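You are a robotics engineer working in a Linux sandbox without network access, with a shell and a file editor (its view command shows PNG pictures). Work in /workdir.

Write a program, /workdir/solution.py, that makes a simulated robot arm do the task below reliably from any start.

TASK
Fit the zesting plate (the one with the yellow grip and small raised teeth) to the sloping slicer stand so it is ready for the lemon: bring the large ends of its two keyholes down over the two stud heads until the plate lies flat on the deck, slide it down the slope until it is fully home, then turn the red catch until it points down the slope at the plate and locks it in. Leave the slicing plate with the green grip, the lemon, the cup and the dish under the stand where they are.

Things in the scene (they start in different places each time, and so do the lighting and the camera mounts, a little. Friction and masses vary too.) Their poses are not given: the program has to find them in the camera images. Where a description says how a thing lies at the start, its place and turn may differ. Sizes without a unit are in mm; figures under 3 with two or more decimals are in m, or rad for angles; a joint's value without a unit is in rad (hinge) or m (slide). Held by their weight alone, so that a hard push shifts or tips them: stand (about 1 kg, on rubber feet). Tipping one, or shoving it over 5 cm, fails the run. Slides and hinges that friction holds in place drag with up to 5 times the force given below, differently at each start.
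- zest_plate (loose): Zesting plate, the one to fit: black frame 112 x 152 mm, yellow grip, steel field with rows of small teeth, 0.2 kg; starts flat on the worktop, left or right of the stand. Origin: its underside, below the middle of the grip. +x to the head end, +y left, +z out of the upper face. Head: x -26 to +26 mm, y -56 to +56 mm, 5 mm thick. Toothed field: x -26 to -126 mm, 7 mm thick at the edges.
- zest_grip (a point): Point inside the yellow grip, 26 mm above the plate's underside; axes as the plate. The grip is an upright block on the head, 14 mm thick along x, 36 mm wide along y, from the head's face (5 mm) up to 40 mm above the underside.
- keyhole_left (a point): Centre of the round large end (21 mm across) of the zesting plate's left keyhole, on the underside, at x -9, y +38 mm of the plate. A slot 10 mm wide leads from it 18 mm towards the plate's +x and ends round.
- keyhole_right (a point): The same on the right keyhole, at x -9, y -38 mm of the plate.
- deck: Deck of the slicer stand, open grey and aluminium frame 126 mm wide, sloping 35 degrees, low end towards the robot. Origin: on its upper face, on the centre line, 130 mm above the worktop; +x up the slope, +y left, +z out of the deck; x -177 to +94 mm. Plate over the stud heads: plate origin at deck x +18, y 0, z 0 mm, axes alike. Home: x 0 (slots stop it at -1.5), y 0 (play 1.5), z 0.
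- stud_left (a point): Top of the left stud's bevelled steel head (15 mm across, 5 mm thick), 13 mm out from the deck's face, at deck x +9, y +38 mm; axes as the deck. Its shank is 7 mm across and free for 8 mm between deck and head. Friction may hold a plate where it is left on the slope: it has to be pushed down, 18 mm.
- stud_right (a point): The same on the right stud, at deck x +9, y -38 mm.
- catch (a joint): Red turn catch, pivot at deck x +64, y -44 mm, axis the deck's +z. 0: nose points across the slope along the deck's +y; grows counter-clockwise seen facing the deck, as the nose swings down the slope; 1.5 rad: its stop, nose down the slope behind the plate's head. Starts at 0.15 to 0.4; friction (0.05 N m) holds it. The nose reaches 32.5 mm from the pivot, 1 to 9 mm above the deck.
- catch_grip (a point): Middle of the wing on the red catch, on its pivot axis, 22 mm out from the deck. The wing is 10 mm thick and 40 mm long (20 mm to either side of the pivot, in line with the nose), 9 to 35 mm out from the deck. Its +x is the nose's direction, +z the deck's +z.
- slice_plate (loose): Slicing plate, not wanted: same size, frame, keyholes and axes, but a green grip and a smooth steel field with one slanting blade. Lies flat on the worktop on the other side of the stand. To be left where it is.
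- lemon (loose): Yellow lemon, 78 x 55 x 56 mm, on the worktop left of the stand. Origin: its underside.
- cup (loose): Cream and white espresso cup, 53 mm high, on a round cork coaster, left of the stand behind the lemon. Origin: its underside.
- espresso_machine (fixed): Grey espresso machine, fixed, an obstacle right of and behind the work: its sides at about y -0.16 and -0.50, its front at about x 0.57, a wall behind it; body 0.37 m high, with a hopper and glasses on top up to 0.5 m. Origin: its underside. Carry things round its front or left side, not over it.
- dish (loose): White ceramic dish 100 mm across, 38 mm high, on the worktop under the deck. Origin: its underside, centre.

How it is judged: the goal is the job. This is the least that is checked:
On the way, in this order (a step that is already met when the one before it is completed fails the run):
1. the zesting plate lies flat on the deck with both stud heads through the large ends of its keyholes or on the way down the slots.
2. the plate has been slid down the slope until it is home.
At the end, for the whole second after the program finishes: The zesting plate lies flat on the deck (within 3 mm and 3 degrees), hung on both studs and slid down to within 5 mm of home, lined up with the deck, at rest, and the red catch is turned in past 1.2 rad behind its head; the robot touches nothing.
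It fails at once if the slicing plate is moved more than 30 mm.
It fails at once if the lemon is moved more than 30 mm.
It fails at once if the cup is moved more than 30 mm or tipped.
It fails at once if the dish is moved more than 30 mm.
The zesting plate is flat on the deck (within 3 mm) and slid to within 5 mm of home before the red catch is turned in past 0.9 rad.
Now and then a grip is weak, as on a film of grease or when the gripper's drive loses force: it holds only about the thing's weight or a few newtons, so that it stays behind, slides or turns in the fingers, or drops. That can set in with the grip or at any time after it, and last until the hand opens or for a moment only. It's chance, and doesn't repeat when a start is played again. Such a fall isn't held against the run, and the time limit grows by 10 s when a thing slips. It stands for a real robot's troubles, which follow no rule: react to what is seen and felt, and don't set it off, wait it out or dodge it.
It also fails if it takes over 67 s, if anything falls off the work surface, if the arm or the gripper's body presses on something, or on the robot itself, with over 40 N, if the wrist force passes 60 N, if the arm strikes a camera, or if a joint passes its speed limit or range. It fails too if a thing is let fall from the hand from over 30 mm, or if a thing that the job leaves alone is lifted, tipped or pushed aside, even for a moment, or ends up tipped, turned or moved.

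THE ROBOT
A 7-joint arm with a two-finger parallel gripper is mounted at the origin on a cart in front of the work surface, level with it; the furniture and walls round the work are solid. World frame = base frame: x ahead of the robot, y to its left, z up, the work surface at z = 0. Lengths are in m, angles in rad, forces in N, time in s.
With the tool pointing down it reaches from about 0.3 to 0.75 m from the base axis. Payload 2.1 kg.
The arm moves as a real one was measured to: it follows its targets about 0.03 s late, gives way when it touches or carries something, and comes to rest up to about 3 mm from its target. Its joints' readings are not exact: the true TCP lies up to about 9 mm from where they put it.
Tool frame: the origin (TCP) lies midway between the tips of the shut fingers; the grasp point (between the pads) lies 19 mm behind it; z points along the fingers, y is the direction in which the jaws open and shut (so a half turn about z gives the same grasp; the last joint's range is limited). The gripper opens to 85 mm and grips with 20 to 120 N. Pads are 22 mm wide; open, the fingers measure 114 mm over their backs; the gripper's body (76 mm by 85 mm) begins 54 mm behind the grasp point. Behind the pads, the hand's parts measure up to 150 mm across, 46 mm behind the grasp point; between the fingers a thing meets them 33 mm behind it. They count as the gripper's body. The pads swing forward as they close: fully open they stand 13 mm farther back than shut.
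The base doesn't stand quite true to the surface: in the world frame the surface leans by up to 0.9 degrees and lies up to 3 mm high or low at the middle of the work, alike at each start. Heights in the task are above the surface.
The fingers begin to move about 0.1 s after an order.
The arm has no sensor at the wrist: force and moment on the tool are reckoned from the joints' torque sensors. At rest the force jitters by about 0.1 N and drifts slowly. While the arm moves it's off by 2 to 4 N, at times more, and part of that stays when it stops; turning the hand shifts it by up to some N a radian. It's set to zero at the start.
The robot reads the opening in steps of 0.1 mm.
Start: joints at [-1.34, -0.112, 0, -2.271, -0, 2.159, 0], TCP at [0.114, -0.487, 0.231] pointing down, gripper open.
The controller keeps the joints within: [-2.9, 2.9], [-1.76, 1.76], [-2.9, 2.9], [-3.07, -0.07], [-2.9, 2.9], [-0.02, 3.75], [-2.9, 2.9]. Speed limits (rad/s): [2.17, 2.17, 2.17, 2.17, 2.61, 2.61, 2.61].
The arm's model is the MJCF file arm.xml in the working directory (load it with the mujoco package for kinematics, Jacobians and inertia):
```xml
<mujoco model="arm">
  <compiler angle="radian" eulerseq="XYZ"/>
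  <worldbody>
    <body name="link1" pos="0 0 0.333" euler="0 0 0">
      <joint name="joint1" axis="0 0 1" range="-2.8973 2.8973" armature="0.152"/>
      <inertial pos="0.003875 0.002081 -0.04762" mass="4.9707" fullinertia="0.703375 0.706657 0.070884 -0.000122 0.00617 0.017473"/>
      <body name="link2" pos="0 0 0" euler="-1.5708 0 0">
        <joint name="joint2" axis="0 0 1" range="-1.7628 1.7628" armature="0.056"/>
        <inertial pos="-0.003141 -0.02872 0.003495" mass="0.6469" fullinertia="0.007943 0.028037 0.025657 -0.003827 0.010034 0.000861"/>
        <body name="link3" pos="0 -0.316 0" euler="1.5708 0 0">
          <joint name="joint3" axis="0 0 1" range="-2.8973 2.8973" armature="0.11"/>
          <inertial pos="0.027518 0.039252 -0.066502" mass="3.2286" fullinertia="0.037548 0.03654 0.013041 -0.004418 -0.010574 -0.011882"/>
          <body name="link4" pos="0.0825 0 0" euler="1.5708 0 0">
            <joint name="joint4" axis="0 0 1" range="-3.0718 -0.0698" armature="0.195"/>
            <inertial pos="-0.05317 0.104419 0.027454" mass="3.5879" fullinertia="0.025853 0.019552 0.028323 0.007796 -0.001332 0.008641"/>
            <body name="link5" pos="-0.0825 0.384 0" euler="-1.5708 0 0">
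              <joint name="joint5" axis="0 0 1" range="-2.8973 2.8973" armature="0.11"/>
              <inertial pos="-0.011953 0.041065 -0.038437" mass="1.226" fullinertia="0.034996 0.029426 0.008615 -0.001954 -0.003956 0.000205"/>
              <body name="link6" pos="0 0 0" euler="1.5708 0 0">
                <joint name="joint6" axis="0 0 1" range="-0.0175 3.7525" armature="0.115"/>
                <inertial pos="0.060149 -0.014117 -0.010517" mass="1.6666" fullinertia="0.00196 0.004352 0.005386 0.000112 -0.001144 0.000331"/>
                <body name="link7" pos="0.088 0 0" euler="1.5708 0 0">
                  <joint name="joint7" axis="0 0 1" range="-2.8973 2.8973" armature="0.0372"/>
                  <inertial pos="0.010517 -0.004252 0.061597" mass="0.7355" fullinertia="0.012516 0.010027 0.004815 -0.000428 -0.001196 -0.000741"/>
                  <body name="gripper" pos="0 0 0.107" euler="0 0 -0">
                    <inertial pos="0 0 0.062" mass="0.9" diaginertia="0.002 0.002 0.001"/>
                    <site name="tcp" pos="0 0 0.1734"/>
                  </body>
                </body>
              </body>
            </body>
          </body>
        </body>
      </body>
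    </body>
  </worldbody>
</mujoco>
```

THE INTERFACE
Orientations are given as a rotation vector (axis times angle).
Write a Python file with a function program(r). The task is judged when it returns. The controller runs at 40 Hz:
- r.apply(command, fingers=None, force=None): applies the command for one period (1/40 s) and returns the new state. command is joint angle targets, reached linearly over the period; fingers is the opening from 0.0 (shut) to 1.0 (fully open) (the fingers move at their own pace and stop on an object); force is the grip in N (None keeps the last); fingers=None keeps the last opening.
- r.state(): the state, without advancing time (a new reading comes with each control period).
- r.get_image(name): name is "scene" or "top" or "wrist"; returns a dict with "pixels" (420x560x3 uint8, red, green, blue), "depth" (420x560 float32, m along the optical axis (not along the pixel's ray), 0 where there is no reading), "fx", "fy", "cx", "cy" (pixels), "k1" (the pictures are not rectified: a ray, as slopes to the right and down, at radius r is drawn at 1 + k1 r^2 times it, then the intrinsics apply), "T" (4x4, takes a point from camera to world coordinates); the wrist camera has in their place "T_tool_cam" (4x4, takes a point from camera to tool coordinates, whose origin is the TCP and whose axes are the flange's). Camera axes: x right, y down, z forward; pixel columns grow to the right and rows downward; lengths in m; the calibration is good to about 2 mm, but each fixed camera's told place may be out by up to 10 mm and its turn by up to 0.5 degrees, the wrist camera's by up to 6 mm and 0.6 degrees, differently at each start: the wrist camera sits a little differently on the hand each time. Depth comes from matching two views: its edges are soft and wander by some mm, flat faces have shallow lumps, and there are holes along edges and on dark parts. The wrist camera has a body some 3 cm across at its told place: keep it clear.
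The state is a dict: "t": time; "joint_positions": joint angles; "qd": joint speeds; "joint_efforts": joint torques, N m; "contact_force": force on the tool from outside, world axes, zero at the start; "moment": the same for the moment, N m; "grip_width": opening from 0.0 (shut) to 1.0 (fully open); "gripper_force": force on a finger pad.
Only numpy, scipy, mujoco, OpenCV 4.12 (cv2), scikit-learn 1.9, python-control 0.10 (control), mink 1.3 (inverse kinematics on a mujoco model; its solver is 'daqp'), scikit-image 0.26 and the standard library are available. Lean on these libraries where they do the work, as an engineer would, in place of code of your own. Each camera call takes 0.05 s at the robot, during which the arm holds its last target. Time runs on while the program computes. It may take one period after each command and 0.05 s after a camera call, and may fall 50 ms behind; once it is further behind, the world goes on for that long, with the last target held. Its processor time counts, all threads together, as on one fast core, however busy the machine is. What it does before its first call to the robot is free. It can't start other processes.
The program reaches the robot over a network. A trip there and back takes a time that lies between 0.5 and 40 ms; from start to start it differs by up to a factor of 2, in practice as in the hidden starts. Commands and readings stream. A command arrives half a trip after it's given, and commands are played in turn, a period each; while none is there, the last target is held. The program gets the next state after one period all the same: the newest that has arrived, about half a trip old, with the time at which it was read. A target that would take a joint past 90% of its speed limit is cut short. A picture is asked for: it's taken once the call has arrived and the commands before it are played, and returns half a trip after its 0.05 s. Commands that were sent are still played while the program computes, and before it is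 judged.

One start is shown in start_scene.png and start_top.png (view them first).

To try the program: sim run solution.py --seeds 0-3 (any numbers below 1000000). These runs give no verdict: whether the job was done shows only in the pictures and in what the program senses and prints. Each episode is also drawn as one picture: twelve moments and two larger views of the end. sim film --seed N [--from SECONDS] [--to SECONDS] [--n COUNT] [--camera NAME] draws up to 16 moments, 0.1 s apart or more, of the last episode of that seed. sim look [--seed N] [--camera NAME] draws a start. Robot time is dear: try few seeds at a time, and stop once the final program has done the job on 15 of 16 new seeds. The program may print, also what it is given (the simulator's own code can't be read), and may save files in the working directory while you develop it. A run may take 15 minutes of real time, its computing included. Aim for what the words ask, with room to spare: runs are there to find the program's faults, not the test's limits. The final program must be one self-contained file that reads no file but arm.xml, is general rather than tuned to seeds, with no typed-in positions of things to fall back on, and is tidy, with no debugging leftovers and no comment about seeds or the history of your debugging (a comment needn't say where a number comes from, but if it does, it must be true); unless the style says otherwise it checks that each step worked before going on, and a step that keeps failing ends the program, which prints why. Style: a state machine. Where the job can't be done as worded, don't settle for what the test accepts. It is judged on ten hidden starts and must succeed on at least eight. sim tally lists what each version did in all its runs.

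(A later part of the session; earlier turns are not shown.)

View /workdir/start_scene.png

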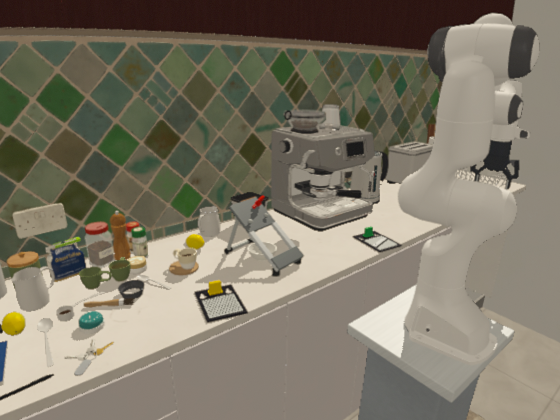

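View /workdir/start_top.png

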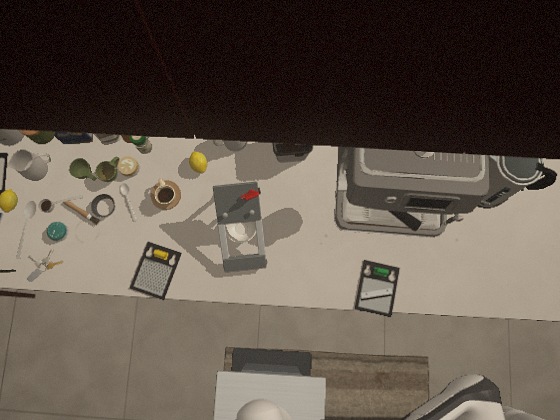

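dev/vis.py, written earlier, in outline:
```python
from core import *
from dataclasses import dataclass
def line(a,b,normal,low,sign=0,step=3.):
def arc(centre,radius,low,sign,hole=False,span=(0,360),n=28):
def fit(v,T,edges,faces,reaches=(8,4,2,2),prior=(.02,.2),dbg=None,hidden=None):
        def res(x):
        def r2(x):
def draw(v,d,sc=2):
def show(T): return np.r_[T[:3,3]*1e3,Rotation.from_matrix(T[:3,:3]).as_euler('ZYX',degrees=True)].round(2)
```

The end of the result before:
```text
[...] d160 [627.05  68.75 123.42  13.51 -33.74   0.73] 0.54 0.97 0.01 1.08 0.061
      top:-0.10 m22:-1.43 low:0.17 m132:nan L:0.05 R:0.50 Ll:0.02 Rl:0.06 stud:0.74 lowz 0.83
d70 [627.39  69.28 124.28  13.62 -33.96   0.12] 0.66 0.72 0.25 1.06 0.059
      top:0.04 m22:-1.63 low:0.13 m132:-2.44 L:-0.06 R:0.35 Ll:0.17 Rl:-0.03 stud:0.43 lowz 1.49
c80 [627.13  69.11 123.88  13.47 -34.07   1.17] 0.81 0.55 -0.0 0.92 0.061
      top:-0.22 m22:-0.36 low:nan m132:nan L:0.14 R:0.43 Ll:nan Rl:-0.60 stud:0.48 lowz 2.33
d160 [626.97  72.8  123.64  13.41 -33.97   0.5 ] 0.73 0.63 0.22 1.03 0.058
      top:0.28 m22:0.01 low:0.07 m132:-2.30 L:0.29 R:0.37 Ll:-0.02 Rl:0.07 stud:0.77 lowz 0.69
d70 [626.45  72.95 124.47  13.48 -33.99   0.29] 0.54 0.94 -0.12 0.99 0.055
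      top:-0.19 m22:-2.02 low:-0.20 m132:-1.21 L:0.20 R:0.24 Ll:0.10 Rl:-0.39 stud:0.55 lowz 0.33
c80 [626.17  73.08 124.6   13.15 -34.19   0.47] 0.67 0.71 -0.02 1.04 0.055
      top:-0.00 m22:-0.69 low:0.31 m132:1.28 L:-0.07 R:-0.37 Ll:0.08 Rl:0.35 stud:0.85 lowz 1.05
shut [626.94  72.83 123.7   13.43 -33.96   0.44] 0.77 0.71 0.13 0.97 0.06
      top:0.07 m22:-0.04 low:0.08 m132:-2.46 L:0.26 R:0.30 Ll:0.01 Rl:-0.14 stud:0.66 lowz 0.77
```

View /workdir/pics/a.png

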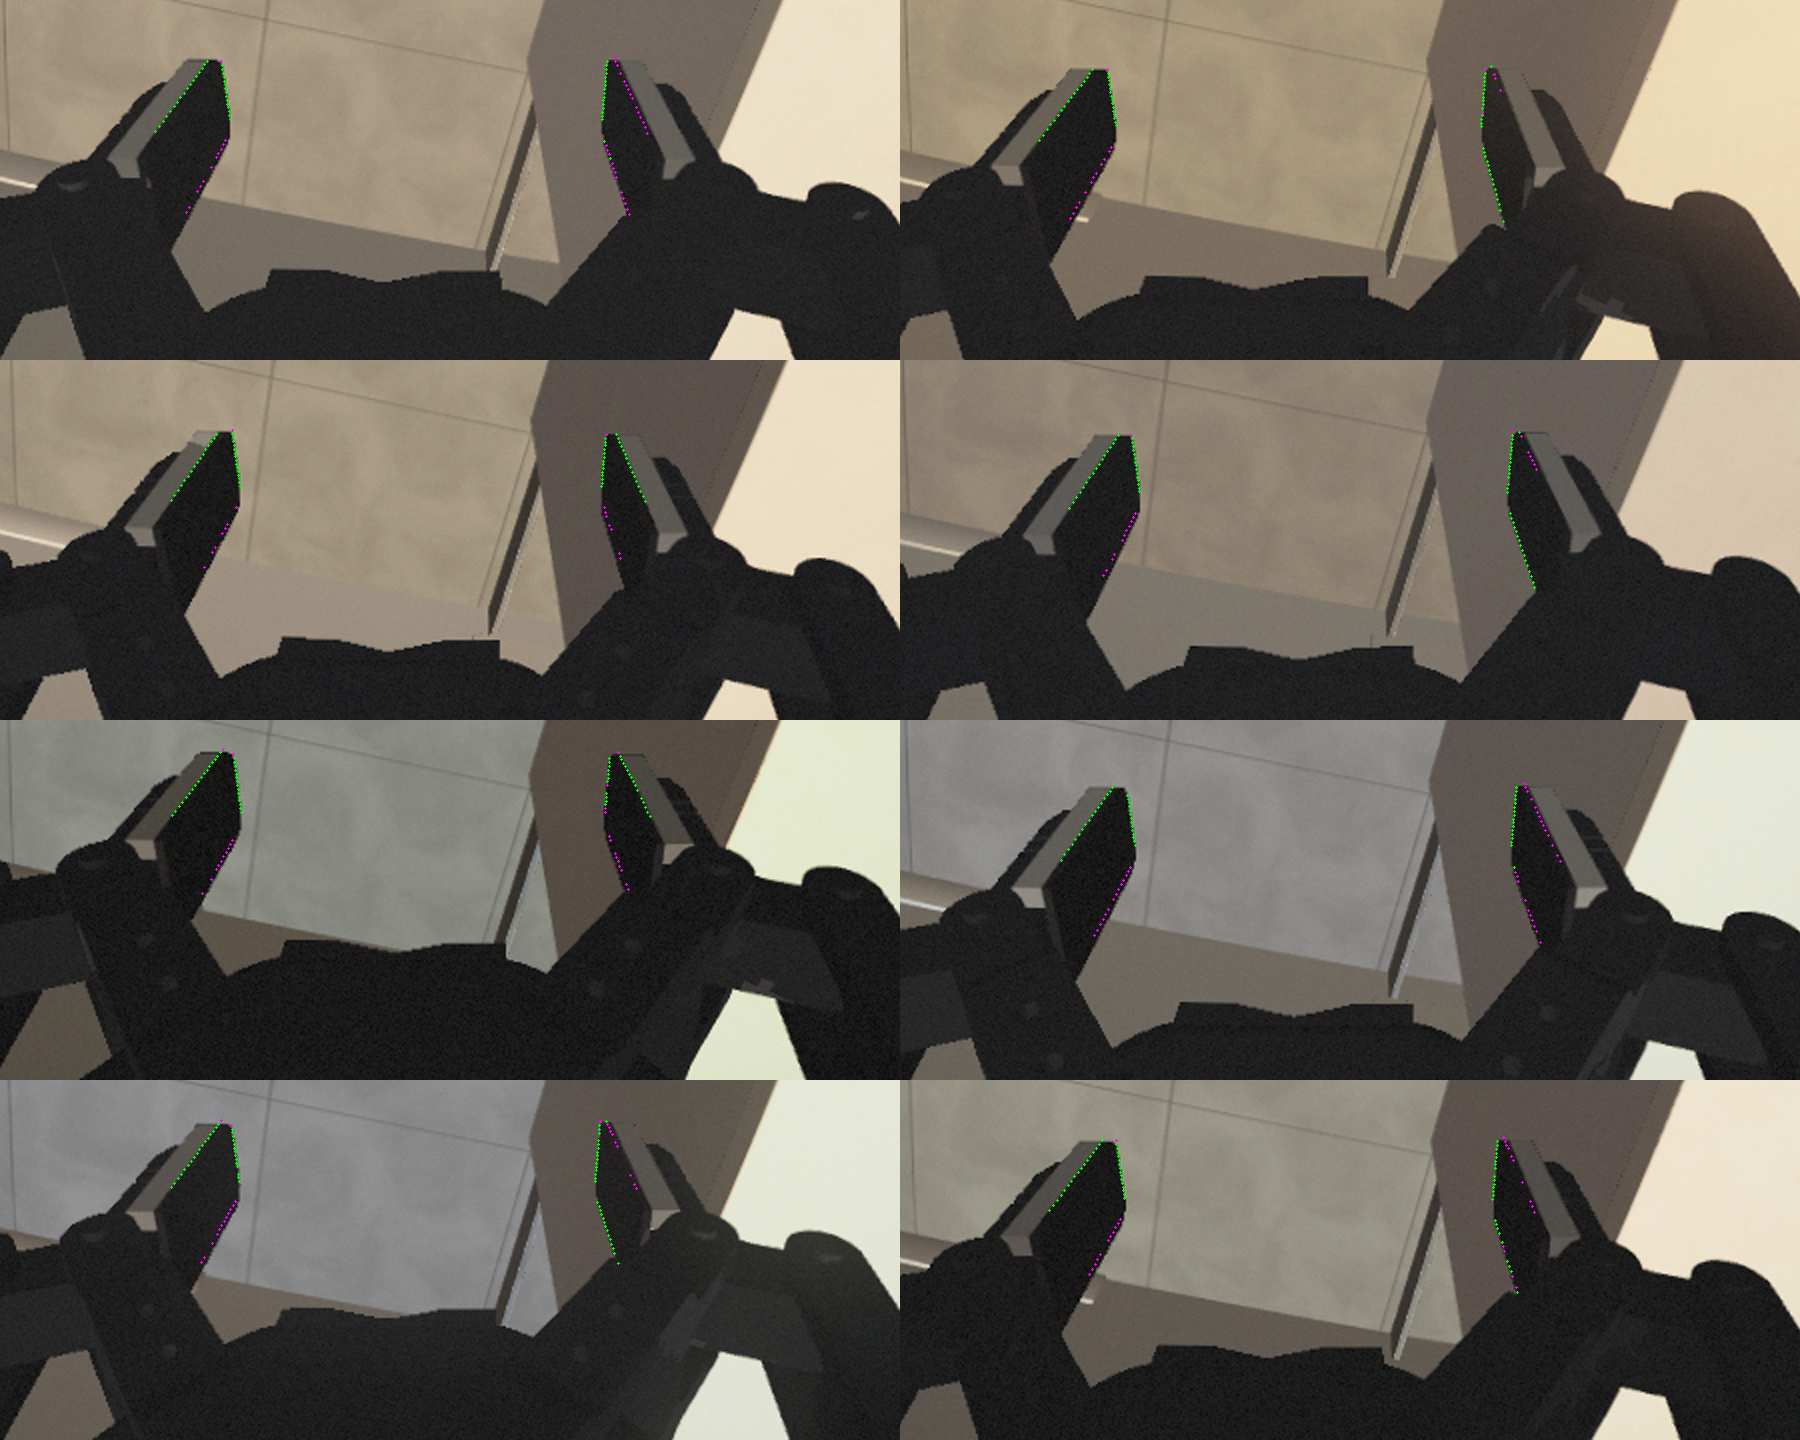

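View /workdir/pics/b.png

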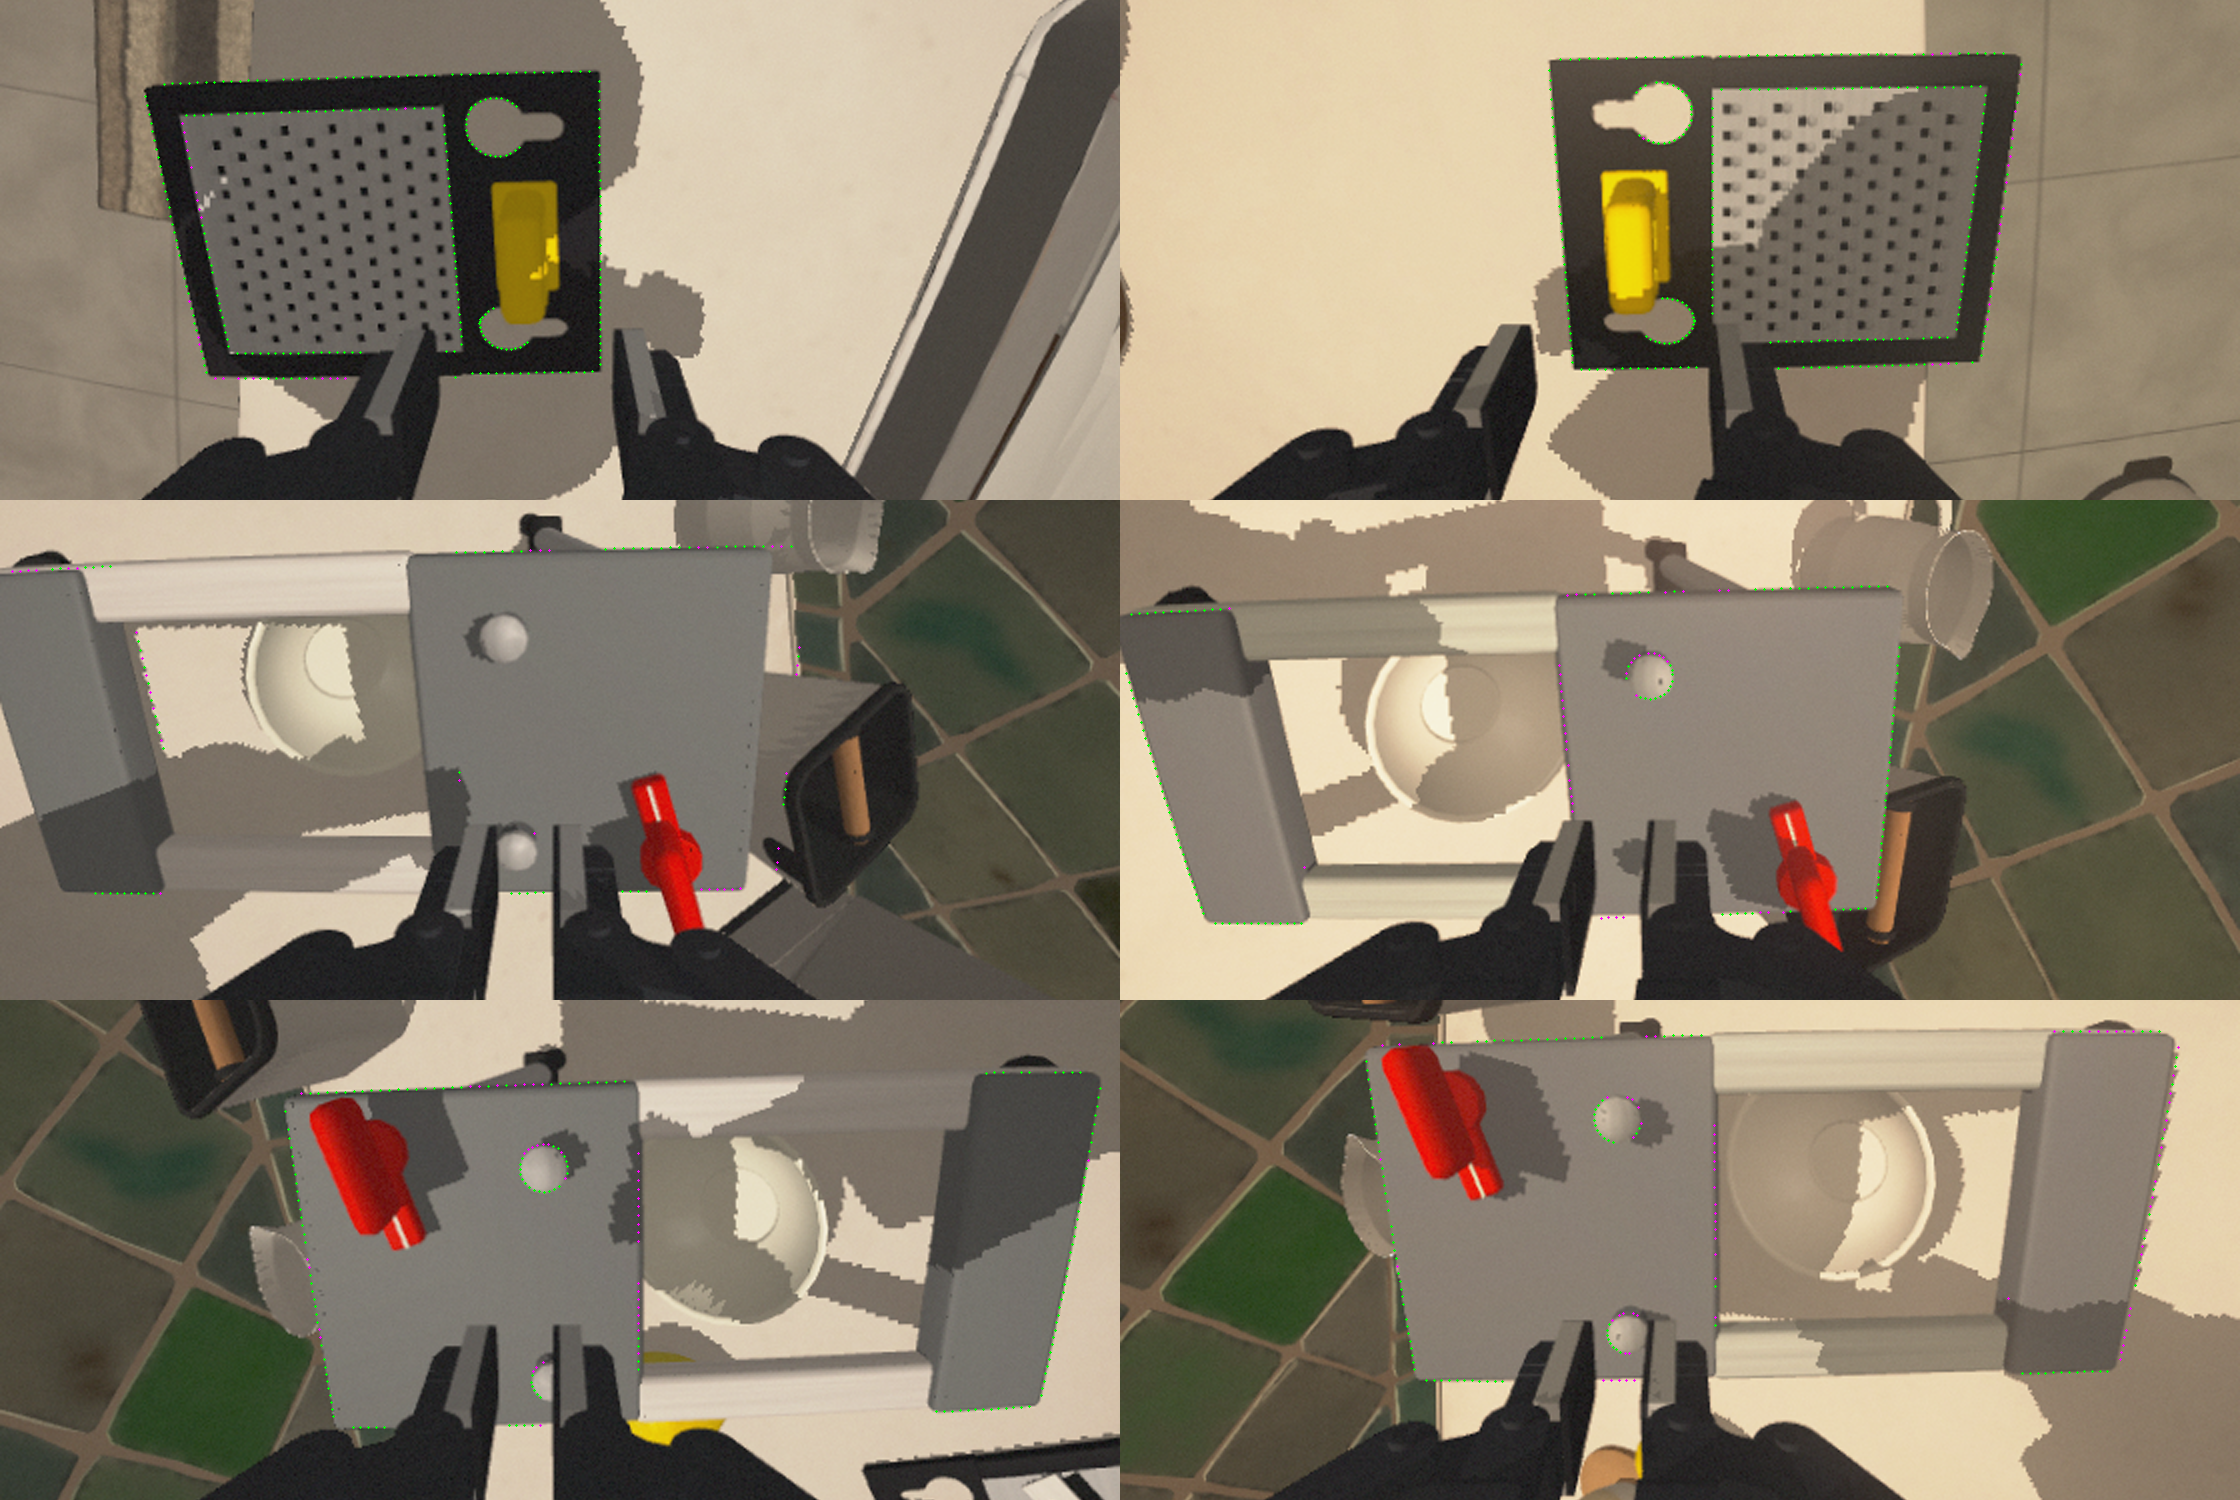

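```bash
cd /workdir; cat > dev/t4.py <<'E'
from vis import *
import pickle,glob,time
np.set_printoptions(suppress=True,linewidth=200,precision=2)
def pads(g,lean,zt,w=11):
    y=lambda z:g+lean*(zt-z)
    return np.vstack([e for s in(1,-1) for e in(line((-8,g*s,zt),(8,g*s,zt),Z,zt,1,1),line((w,y(zt-4)*s,zt-4),(w,y(zt-27)*s,zt-27),X,np.nan,1,1.5),line((-w,y(zt-4)*s,zt-4),(-w,y(zt-32)*s,zt-32),-X,np.nan,1,1.5),line((-w,(g+.5)*s,zt),(-w,(g+5.5)*s,zt),Z,zt,1,.7))])
ims=[pickle.load(open(f,'rb'))['wrist'] for f in sorted(glob.glob('data/start_*'))]
for g,lean,w in[(42.5,0,11),(42.5,-.01,11),(42.5,-.02,11),(42.5,-.03,11),(42.5,.02,11),(43.3,0,11),(43.3,-.02,11),(42.5,0,10),(42.5,0,12)]:
    o=[]
    for im in ims:
        v=View(im,im['T_tool_cam']); d={}
        T,q=fit(v,np.eye(4),pads(g,lean,-13,w),[],(20,10,4,2,2),(.01,.005),d)
        F=np.array([[x,s*(g+lean*(-13-z)),z] for x in(-4,0,4) for z in(-25,-30,-35) for s in(1,-1)])*MM
        W=carry(T,F); uv=np.round(v.project(W)).astype(int); dz=v.depth[uv[:,1],uv[:,0]]; e=(dz-(W-v.T[:3,3])@v.T[:3,2])[dz>0]
        o.append(np.r_[show(T),q,d['e'].std(),np.median(e)*1e3])
    print(g,lean,w,np.mean(o,0),np.std(o,0)[[0,1,2,8]])
for f in sorted(glob.glob('data/p1_*')):
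    sh,log,P,D=pickle.load(open(f,'rb'))
    for i,g,zt in((0,42.5,-13),(6,21.25,-2.5),(5,6.8,-.2)):
        im=sh[i][1]; v=View(im,im['T_tool_cam']); d={}
        T,q=fit(v,np.eye(4),pads(g,0,zt),[],(12,8,4,2,2),(.01,.005),d)
        F=np.array([[-11,s*(g+3.3),zt-z] for z in range(12,30,2) for s in(1,-1)])*MM
        W=carry(T,F); uv=np.round(v.project(W)).astype(int); dz=v.depth[uv[:,1],uv[:,0]]; e=(dz-(W-v.T[:3,3])@v.T[:3,2])[dz>0]
        print(sh[i][0],show(T),q,np.median(e)*1e3)
    im=sh[-1][1]; v=View(im,im['T_tool_cam']); m=np.zeros((420,560),bool); m[255:310,225:300]=1; A=v.points(m); A=A[A[:,2]<.02]*1e3
    print('shut',[(z,np.median(A[abs(A[:,2]-z)<2],0)) for z in(-30,-20,-10,-5)])
E
OMP_NUM_THREADS=1 python dev/t4.py 2>&1 | grep -v Warn
```

```text
42.5 0 11 [-0.98  0.19 -2.3  -0.17  0.08 -0.06  0.53  0.9   0.79] [2.75 1.9  2.76 0.6 ]
42.5 -0.01 11 [-1.37  0.19 -2.3  -0.18  0.19 -0.07  0.52  0.89  1.37] [2.57 1.89 2.76 0.5 ]
42.5 -0.02 11 [-1.48  0.19 -2.32 -0.14  0.21  0.05  0.52  0.92  1.95] [2.43 1.89 2.77 0.63]
42.5 -0.03 11 [-1.75  0.19 -2.29 -0.21  0.2  -0.06  0.5   0.86  2.46] [2.42 1.89 2.76 0.66]
42.5 0.02 11 [-0.62  0.19 -2.29 -0.18 -0.1  -0.14  0.54  0.85 -0.39] [2.72 1.88 2.75 0.64]
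43.3 0 11 [ 0.84  0.39  0.09 -0.04  0.03 -0.1   0.53  0.74 -1.48] [2.39 1.91 2.81 0.62]
43.3 -0.02 11 [-0.25  0.39  0.11 -0.07  0.2   0.01  0.51  0.87 -0.64] [2.53 1.93 2.82 0.77]
42.5 0 10 [ 1.61  0.19 -2.44 -0.09  0.1   0.    0.68  0.55  0.93] [2.56 1.87 2.77 0.23]
42.5 0 12 [-0.53  0.14 -2.24  0.33  0.07 -0.56  0.77  0.41  0.75] [2.44 1.88 2.74 0.5 ]
start [ 1.81 -1.53 -3.96  0.02  0.03  0.13] 0.5416666666666666 4.374034733284668
c80 [ 4.18 -1.59 -4.81 -0.04  0.24 -0.16] 0.6666666666666666 -0.15840309296764887
d70 [ -4.42  -3.12 -20.81  -0.86   0.15   1.33] 0.6 15.377087353647422
shut [(-30, array([ -5.98,  -2.91, -29.98])), (-20, array([ -5.75,  -1.93, -20.04])), (-10, array([ -6.48,  -2.9 , -10.64])), (-5, array([-0.57, -4.01, -5.63]))]
start [ 1.05  4.31 -2.91  0.09  0.    0.25] 0.5583333333333333 3.093941197381274
c80 [-0.06  4.37 -2.06 -0.21 -0.01 -0.01] 0.43333333333333335 5.193429879039687
d70 [ 4.52  4.52 -1.85  0.45  0.02  0.09] 0.6666666666666666 -3.477638477970002
shut [(-30, array([ -7.73,   0.88, -29.89])), (-20, array([ -7.39,   1.24, -19.93])), (-10, array([ -7.97,   2.68, -10.33])), (-5, array([-6.2 ,  1.53, -5.1 ]))]
```

```bash
cd /workdir; python - <<'E'
import re
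s=open('dev/t4.py').read()
a=s.index('def pads'); b=s.index('ims=')
s=s[:a]+'''def pads(g,t,zt,w=11):
    return np.vstack([e for s in(1,-1) for e in(line((-7,g*s,zt),(7,g*s,zt),Z,zt,1,1),line((11,g*s,zt-5),(11,g*s,zt-27),X,np.nan,1,1.5),line((-11,(g+t)*s,zt-5),(-11,(g+t)*s,zt-32),-X,np.nan,1,1.5),line((-w,(g+.3)*s,zt),(-w,(g+2)*s,zt),Z,zt,1,.3))])
'''+s[b:]
s=re.sub(r'in\[\(42.5,0,11\).*\]:','in[(g,t,w) for g in (42.5,43,43.5) for t in (.8,1.3,1.8) for w in (10,)]+[(43,1.3,9),(43,1.3,11)]:',s).replace('g+lean*(-13-z)','g')
s=s[:s.index("for f in sorted(glob.glob('data/p1")]
open('dev/t4.py','w').write(s)
E
OMP_NUM_THREADS=1 python dev/t4.py 2>&1 | grep -v Warn
```

```text
42.5 0.8 10 [-0.25  0.17 -2.25 -0.24  0.15 -0.23  0.77  0.47  0.58] [2.44 1.88 2.73 0.56]
42.5 1.3 10 [ 0.47  0.17 -2.33  0.03  0.09 -0.13  0.87  0.48  0.6 ] [2.45 1.88 2.73 0.31]
42.5 1.8 10 [ 1.26  0.16 -2.53  0.27  0.15 -0.01  0.88  0.48  0.6 ] [2.51 1.87 2.71 0.4 ]
43 0.8 10 [ 0.53  0.29 -0.77 -0.21  0.15 -0.23  0.71  0.56 -0.7 ] [2.47 1.89 2.77 0.6 ]
43 1.3 10 [ 1.36  0.29 -0.83  0.02  0.15 -0.12  0.88  0.57 -0.84] [2.49 1.9  2.76 0.43]
43 1.8 10 [ 2.08  0.28 -1.09  0.2   0.19  0.    0.92  0.45 -0.78] [2.52 1.88 2.74 0.4 ]
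43.5 0.8 10 [ 1.37  0.43  0.74 -0.12  0.12 -0.19  0.62  0.68 -2.36] [2.55 1.91 2.81 0.58]
43.5 1.3 10 [ 2.23  0.42  0.65  0.03  0.2  -0.12  0.86  0.64 -2.29] [2.52 1.92 2.77 0.36]
43.5 1.8 10 [ 2.91  0.4   0.39  0.11  0.2   0.02  0.94  0.38 -2.45] [2.56 1.91 2.76 0.3 ]
43 1.3 9 [ 1.46  0.29 -0.99 -0.01  0.27 -0.1   0.96  0.3  -0.84] [2.54 1.89 2.8  0.39]
43 1.3 11 [ 1.3   0.31 -0.73 -0.05  0.09 -0.12  0.87  0.23 -0.89] [2.5  1.89 2.76 0.5 ]
```

```bash
cd /workdir; cat >> dev/vis.py <<'E'
PAD_E=np.vstack([e for s in(1,-1) for e in(line((-7,42.75*s,-13),(7,42.75*s,-13),Z,-13,1,1),line((11,42.75*s,-18),(11,42.75*s,-40),X,np.nan,1,1.5),line((-11,44*s,-18),(-11,44*s,-45),-X,np.nan,1,1.5),line((-9,43*s,-13),(-9,45*s,-13),Z,-13,1,.3))])
def outline_deck(v,T,band,level=False):
    A=v.points(np.ones(v.depth.shape,bool)); A=A[(np.linalg.norm(A-carry(T,[-.04,0,0]),axis=1)<.19)&(A[:,2]>.018)]
    for b in band:
        L=carry(inv(T),A); L=L[abs(L[:,2])<b]
        img=np.zeros((140,140),'u1'); ij=np.round((L[:,:2]+[.25,.21])/.003).astype(int); img[ij[:,1],ij[:,0]]=1
        img=cv2.morphologyEx(cv2.morphologyEx(img,cv2.MORPH_CLOSE,np.ones((2,2))),cv2.MORPH_OPEN,np.ones((3,3)))
        n,lab,st,_=cv2.connectedComponentsWithStats(img); L=L[lab[ij[:,1],ij[:,0]]==1+np.argmax(st[1:,4])]
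        (cx,cy),(w,h),a=cv2.minAreaRect(L[:,:2].astype('f4'))
        if w<h: w,h,a=h,w,a+90
        a=np.radians((a+90)%180-90)
        c=np.linalg.lstsq(np.c_[L[:,:2],np.ones(len(L))],L[:,2],rcond=None)[0]
        T=T@pose((0,0,c[2]),(c[1],-c[0],0))@pose((cx,cy,0),(0,0,a))@pose((.0415,0,0))
        if level: T=deck_pose(*T[:3,3],np.arctan2(T[1,0],T[0,0]))
    return T,(w,h)
E
cat > dev/t5.py <<'E'
from vis import *
import pickle,glob,time
np.set_printoptions(suppress=True,linewidth=200,precision=2)
for f in sorted(glob.glob('data/start_*')):
    im=pickle.load(open(f,'rb'))['top']; v=View(im,im['T']); t=time.time(); D,n=coarse_deck(v)
    D2,s=outline_deck(v,deck_pose(*D[:3,3],0),(.035,.02,.012),True); print(show(D),show(D2),np.array(s)*1e3,time.time()-t)
for f in sorted(glob.glob('data/p1_*')):
    sh,log,P,D0=pickle.load(open(f,'rb'))
    im=sh[0][1]; C,q=fit(View(im,im['T_tool_cam']),np.eye(4),PAD_E,[],(20,10,4,2,2),(.01,1e-4)); print(show(C),q); C=inv(C)@im['T_tool_cam']
    for n,im,T,st in sh[4:]:
        v=View(im,T@C); d={}; t=time.time()
        if n in('d160','shut'): D,s=outline_deck(v,D0,(.025,.008,.005)); print('outline',show(D),np.array(s)*1e3,time.time()-t)
        D,q=fit(v,D,DECK_E,DECK_F,(6,4,2,2),dbg=d); print(n,show(D),q)
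        L=carry(inv(D),v.points(np.ones((420,560),bool)))*1e3; L=L[abs(L[:,2])<4]; x,y=L[:,0],abs(L[:,1])
        up=(x>-16)&(x<88)&(y<57); ra=(x>-124)&(x<-28)&(y>49)&(y<58); lo=(x>-171)&(x<-139)&(y<57); m=up|ra|lo
        print('   ',np.linalg.lstsq(np.c_[L[:,:2]/57.3,np.ones(len(L)),ra,lo][m],L[m,2],rcond=None)[0])
E
OMP_NUM_THREADS=1 python dev/t5.py 2>&1 | grep -v Warn
```

```text
[556.71  37.1  130.     6.   -35.     0.  ] [552.39  36.87 134.25  -0.79 -35.     0.  ] [269.67 123.81] 0.08538818359375
[624.79  79.24 130.    14.   -35.     0.  ] [680.14  93.73 168.59  12.08 -35.     0.  ] [122.71 114.98] 0.07673406600952148
[657.11  71.81 130.    -2.   -35.     0.  ] [711.01  66.47 177.1  -15.81 -35.     0.  ] [133.72 116.7 ] 0.07538461685180664
[621.19 146.32 130.   -14.   -35.    -0.  ] [617.22 148.95 131.76 -16.04 -35.     0.  ] [274.01 126.04] 0.07605409622192383
[651.83  49.46 130.   -16.   -35.     0.  ] [690.86  43.36 152.24  -4.43 -35.     0.  ] [135.72 114.54] 0.07396435737609863
[602.7   69.51 130.    -4.   -35.     0.  ] [595.78  77.58 126.94  -0.89 -35.    -0.  ] [272.58 132.62] 0.0777885913848877
[620.08  48.64 130.   -14.   -35.    -0.  ] [614.84  48.15 125.07 -14.81 -35.    -0.  ] [272.21 122.69] 0.07598662376403809
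[667.01  46.15 130.    -8.   -35.     0.  ] [661.87  50.89 127.27  -6.52 -35.    -0.  ] [270.39 126.25] 0.07696104049682617
[ 3.38 -1.71 -3.2  -0.   -0.   -0.  ] 0.9017857142857143
outline [606.58 151.41 122.35 -13.42 -33.55   0.06] [274.62 127.67] 0.04780936241149902
d160 [607.42 151.81 123.29 -13.29 -33.26   0.34] 0.7526501766784452
    [ 1.39 -0.32 -0.86  0.11  5.07]
d70 [607.89 152.94 125.77 -13.33 -33.4    0.16] 0.6512605042016807
    [ 1.26 -0.07 -1.08 -0.04  4.83]
c80 [607.36 152.73 123.62 -13.38 -34.33   0.68] 0.8095238095238095
    [ 0.21 -0.52  0.09 -0.19  0.  ]
outline [611.11 153.66 124.7  -13.44 -34.45   0.31] [270.13 126.66] 0.047338247299194336
d160 [610.22 152.32 124.85 -13.28 -34.21   0.17] 0.7253521126760564
    [ 1.38 -0.05 -0.89  0.05  5.01]
d70 [609.64 153.47 126.54 -13.46 -34.39   0.46] 0.7037037037037037
    [ 1.31 -0.05 -1.01  0.09  5.14]
c80 [609.09 153.2  124.69 -13.52 -34.24   0.99] 0.6187845303867403
    [ 1.23 -0.5  -0.99  0.02  4.86]
outline [610.66 151.7  123.89 -13.94 -34.39   0.47] [270.6  126.41] 0.048555850982666016
shut [610.39 151.42 124.23 -13.32 -34.14   0.14] 0.7167832167832168
    [ 1.36 -0.09 -0.83 -0.01  4.9 ]
[ 2.6   4.24 -2.56 -0.    0.   -0.  ] 0.9107142857142857
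outline [626.51  71.13 123.31  13.05 -33.95   0.21] [270.15 125.58] 0.04349803924560547
d160 [626.54  70.27 123.49  13.47 -33.71   0.69] 0.5354609929078015
    [ 1.32 -0.62 -0.74  0.05  5.  ]
d70 [626.83  70.81 124.3   13.62 -33.96   0.11] 0.6550218340611353
    [ 1.14 -0.17 -0.66  0.1   5.04]
c80 [626.58  70.62 123.91  13.49 -34.07   1.13] 0.8137254901960784
    [ 0.95 -0.98 -0.3  -0.06  4.18]
outline [627.58  71.65 123.96  13.01 -34.11   0.52] [270.41 125.99] 0.04567384719848633
d160 [627.36  71.27 123.87  13.41 -33.97   0.44] 0.7237762237762237
    [ 1.3  -0.19 -0.58  0.04  5.01]
d70 [626.85  71.43 124.72  13.49 -33.98   0.27] 0.5546875
    [ 1.34  0.11 -0.97  0.1   4.99]
c80 [626.53  71.52 124.81  13.14 -34.2    0.48] 0.6898148148148148
    [ 1.05  0.18 -1.   -0.03  4.73]
outline [627.69  72.26 124.13  13.11 -34.12   0.51] [270.74 125.41] 0.04364490509033203
shut [627.33  71.29 123.91  13.43 -33.96   0.45] 0.7692307692307693
    [ 1.28 -0.2  -0.6  -0.06  4.84]
```

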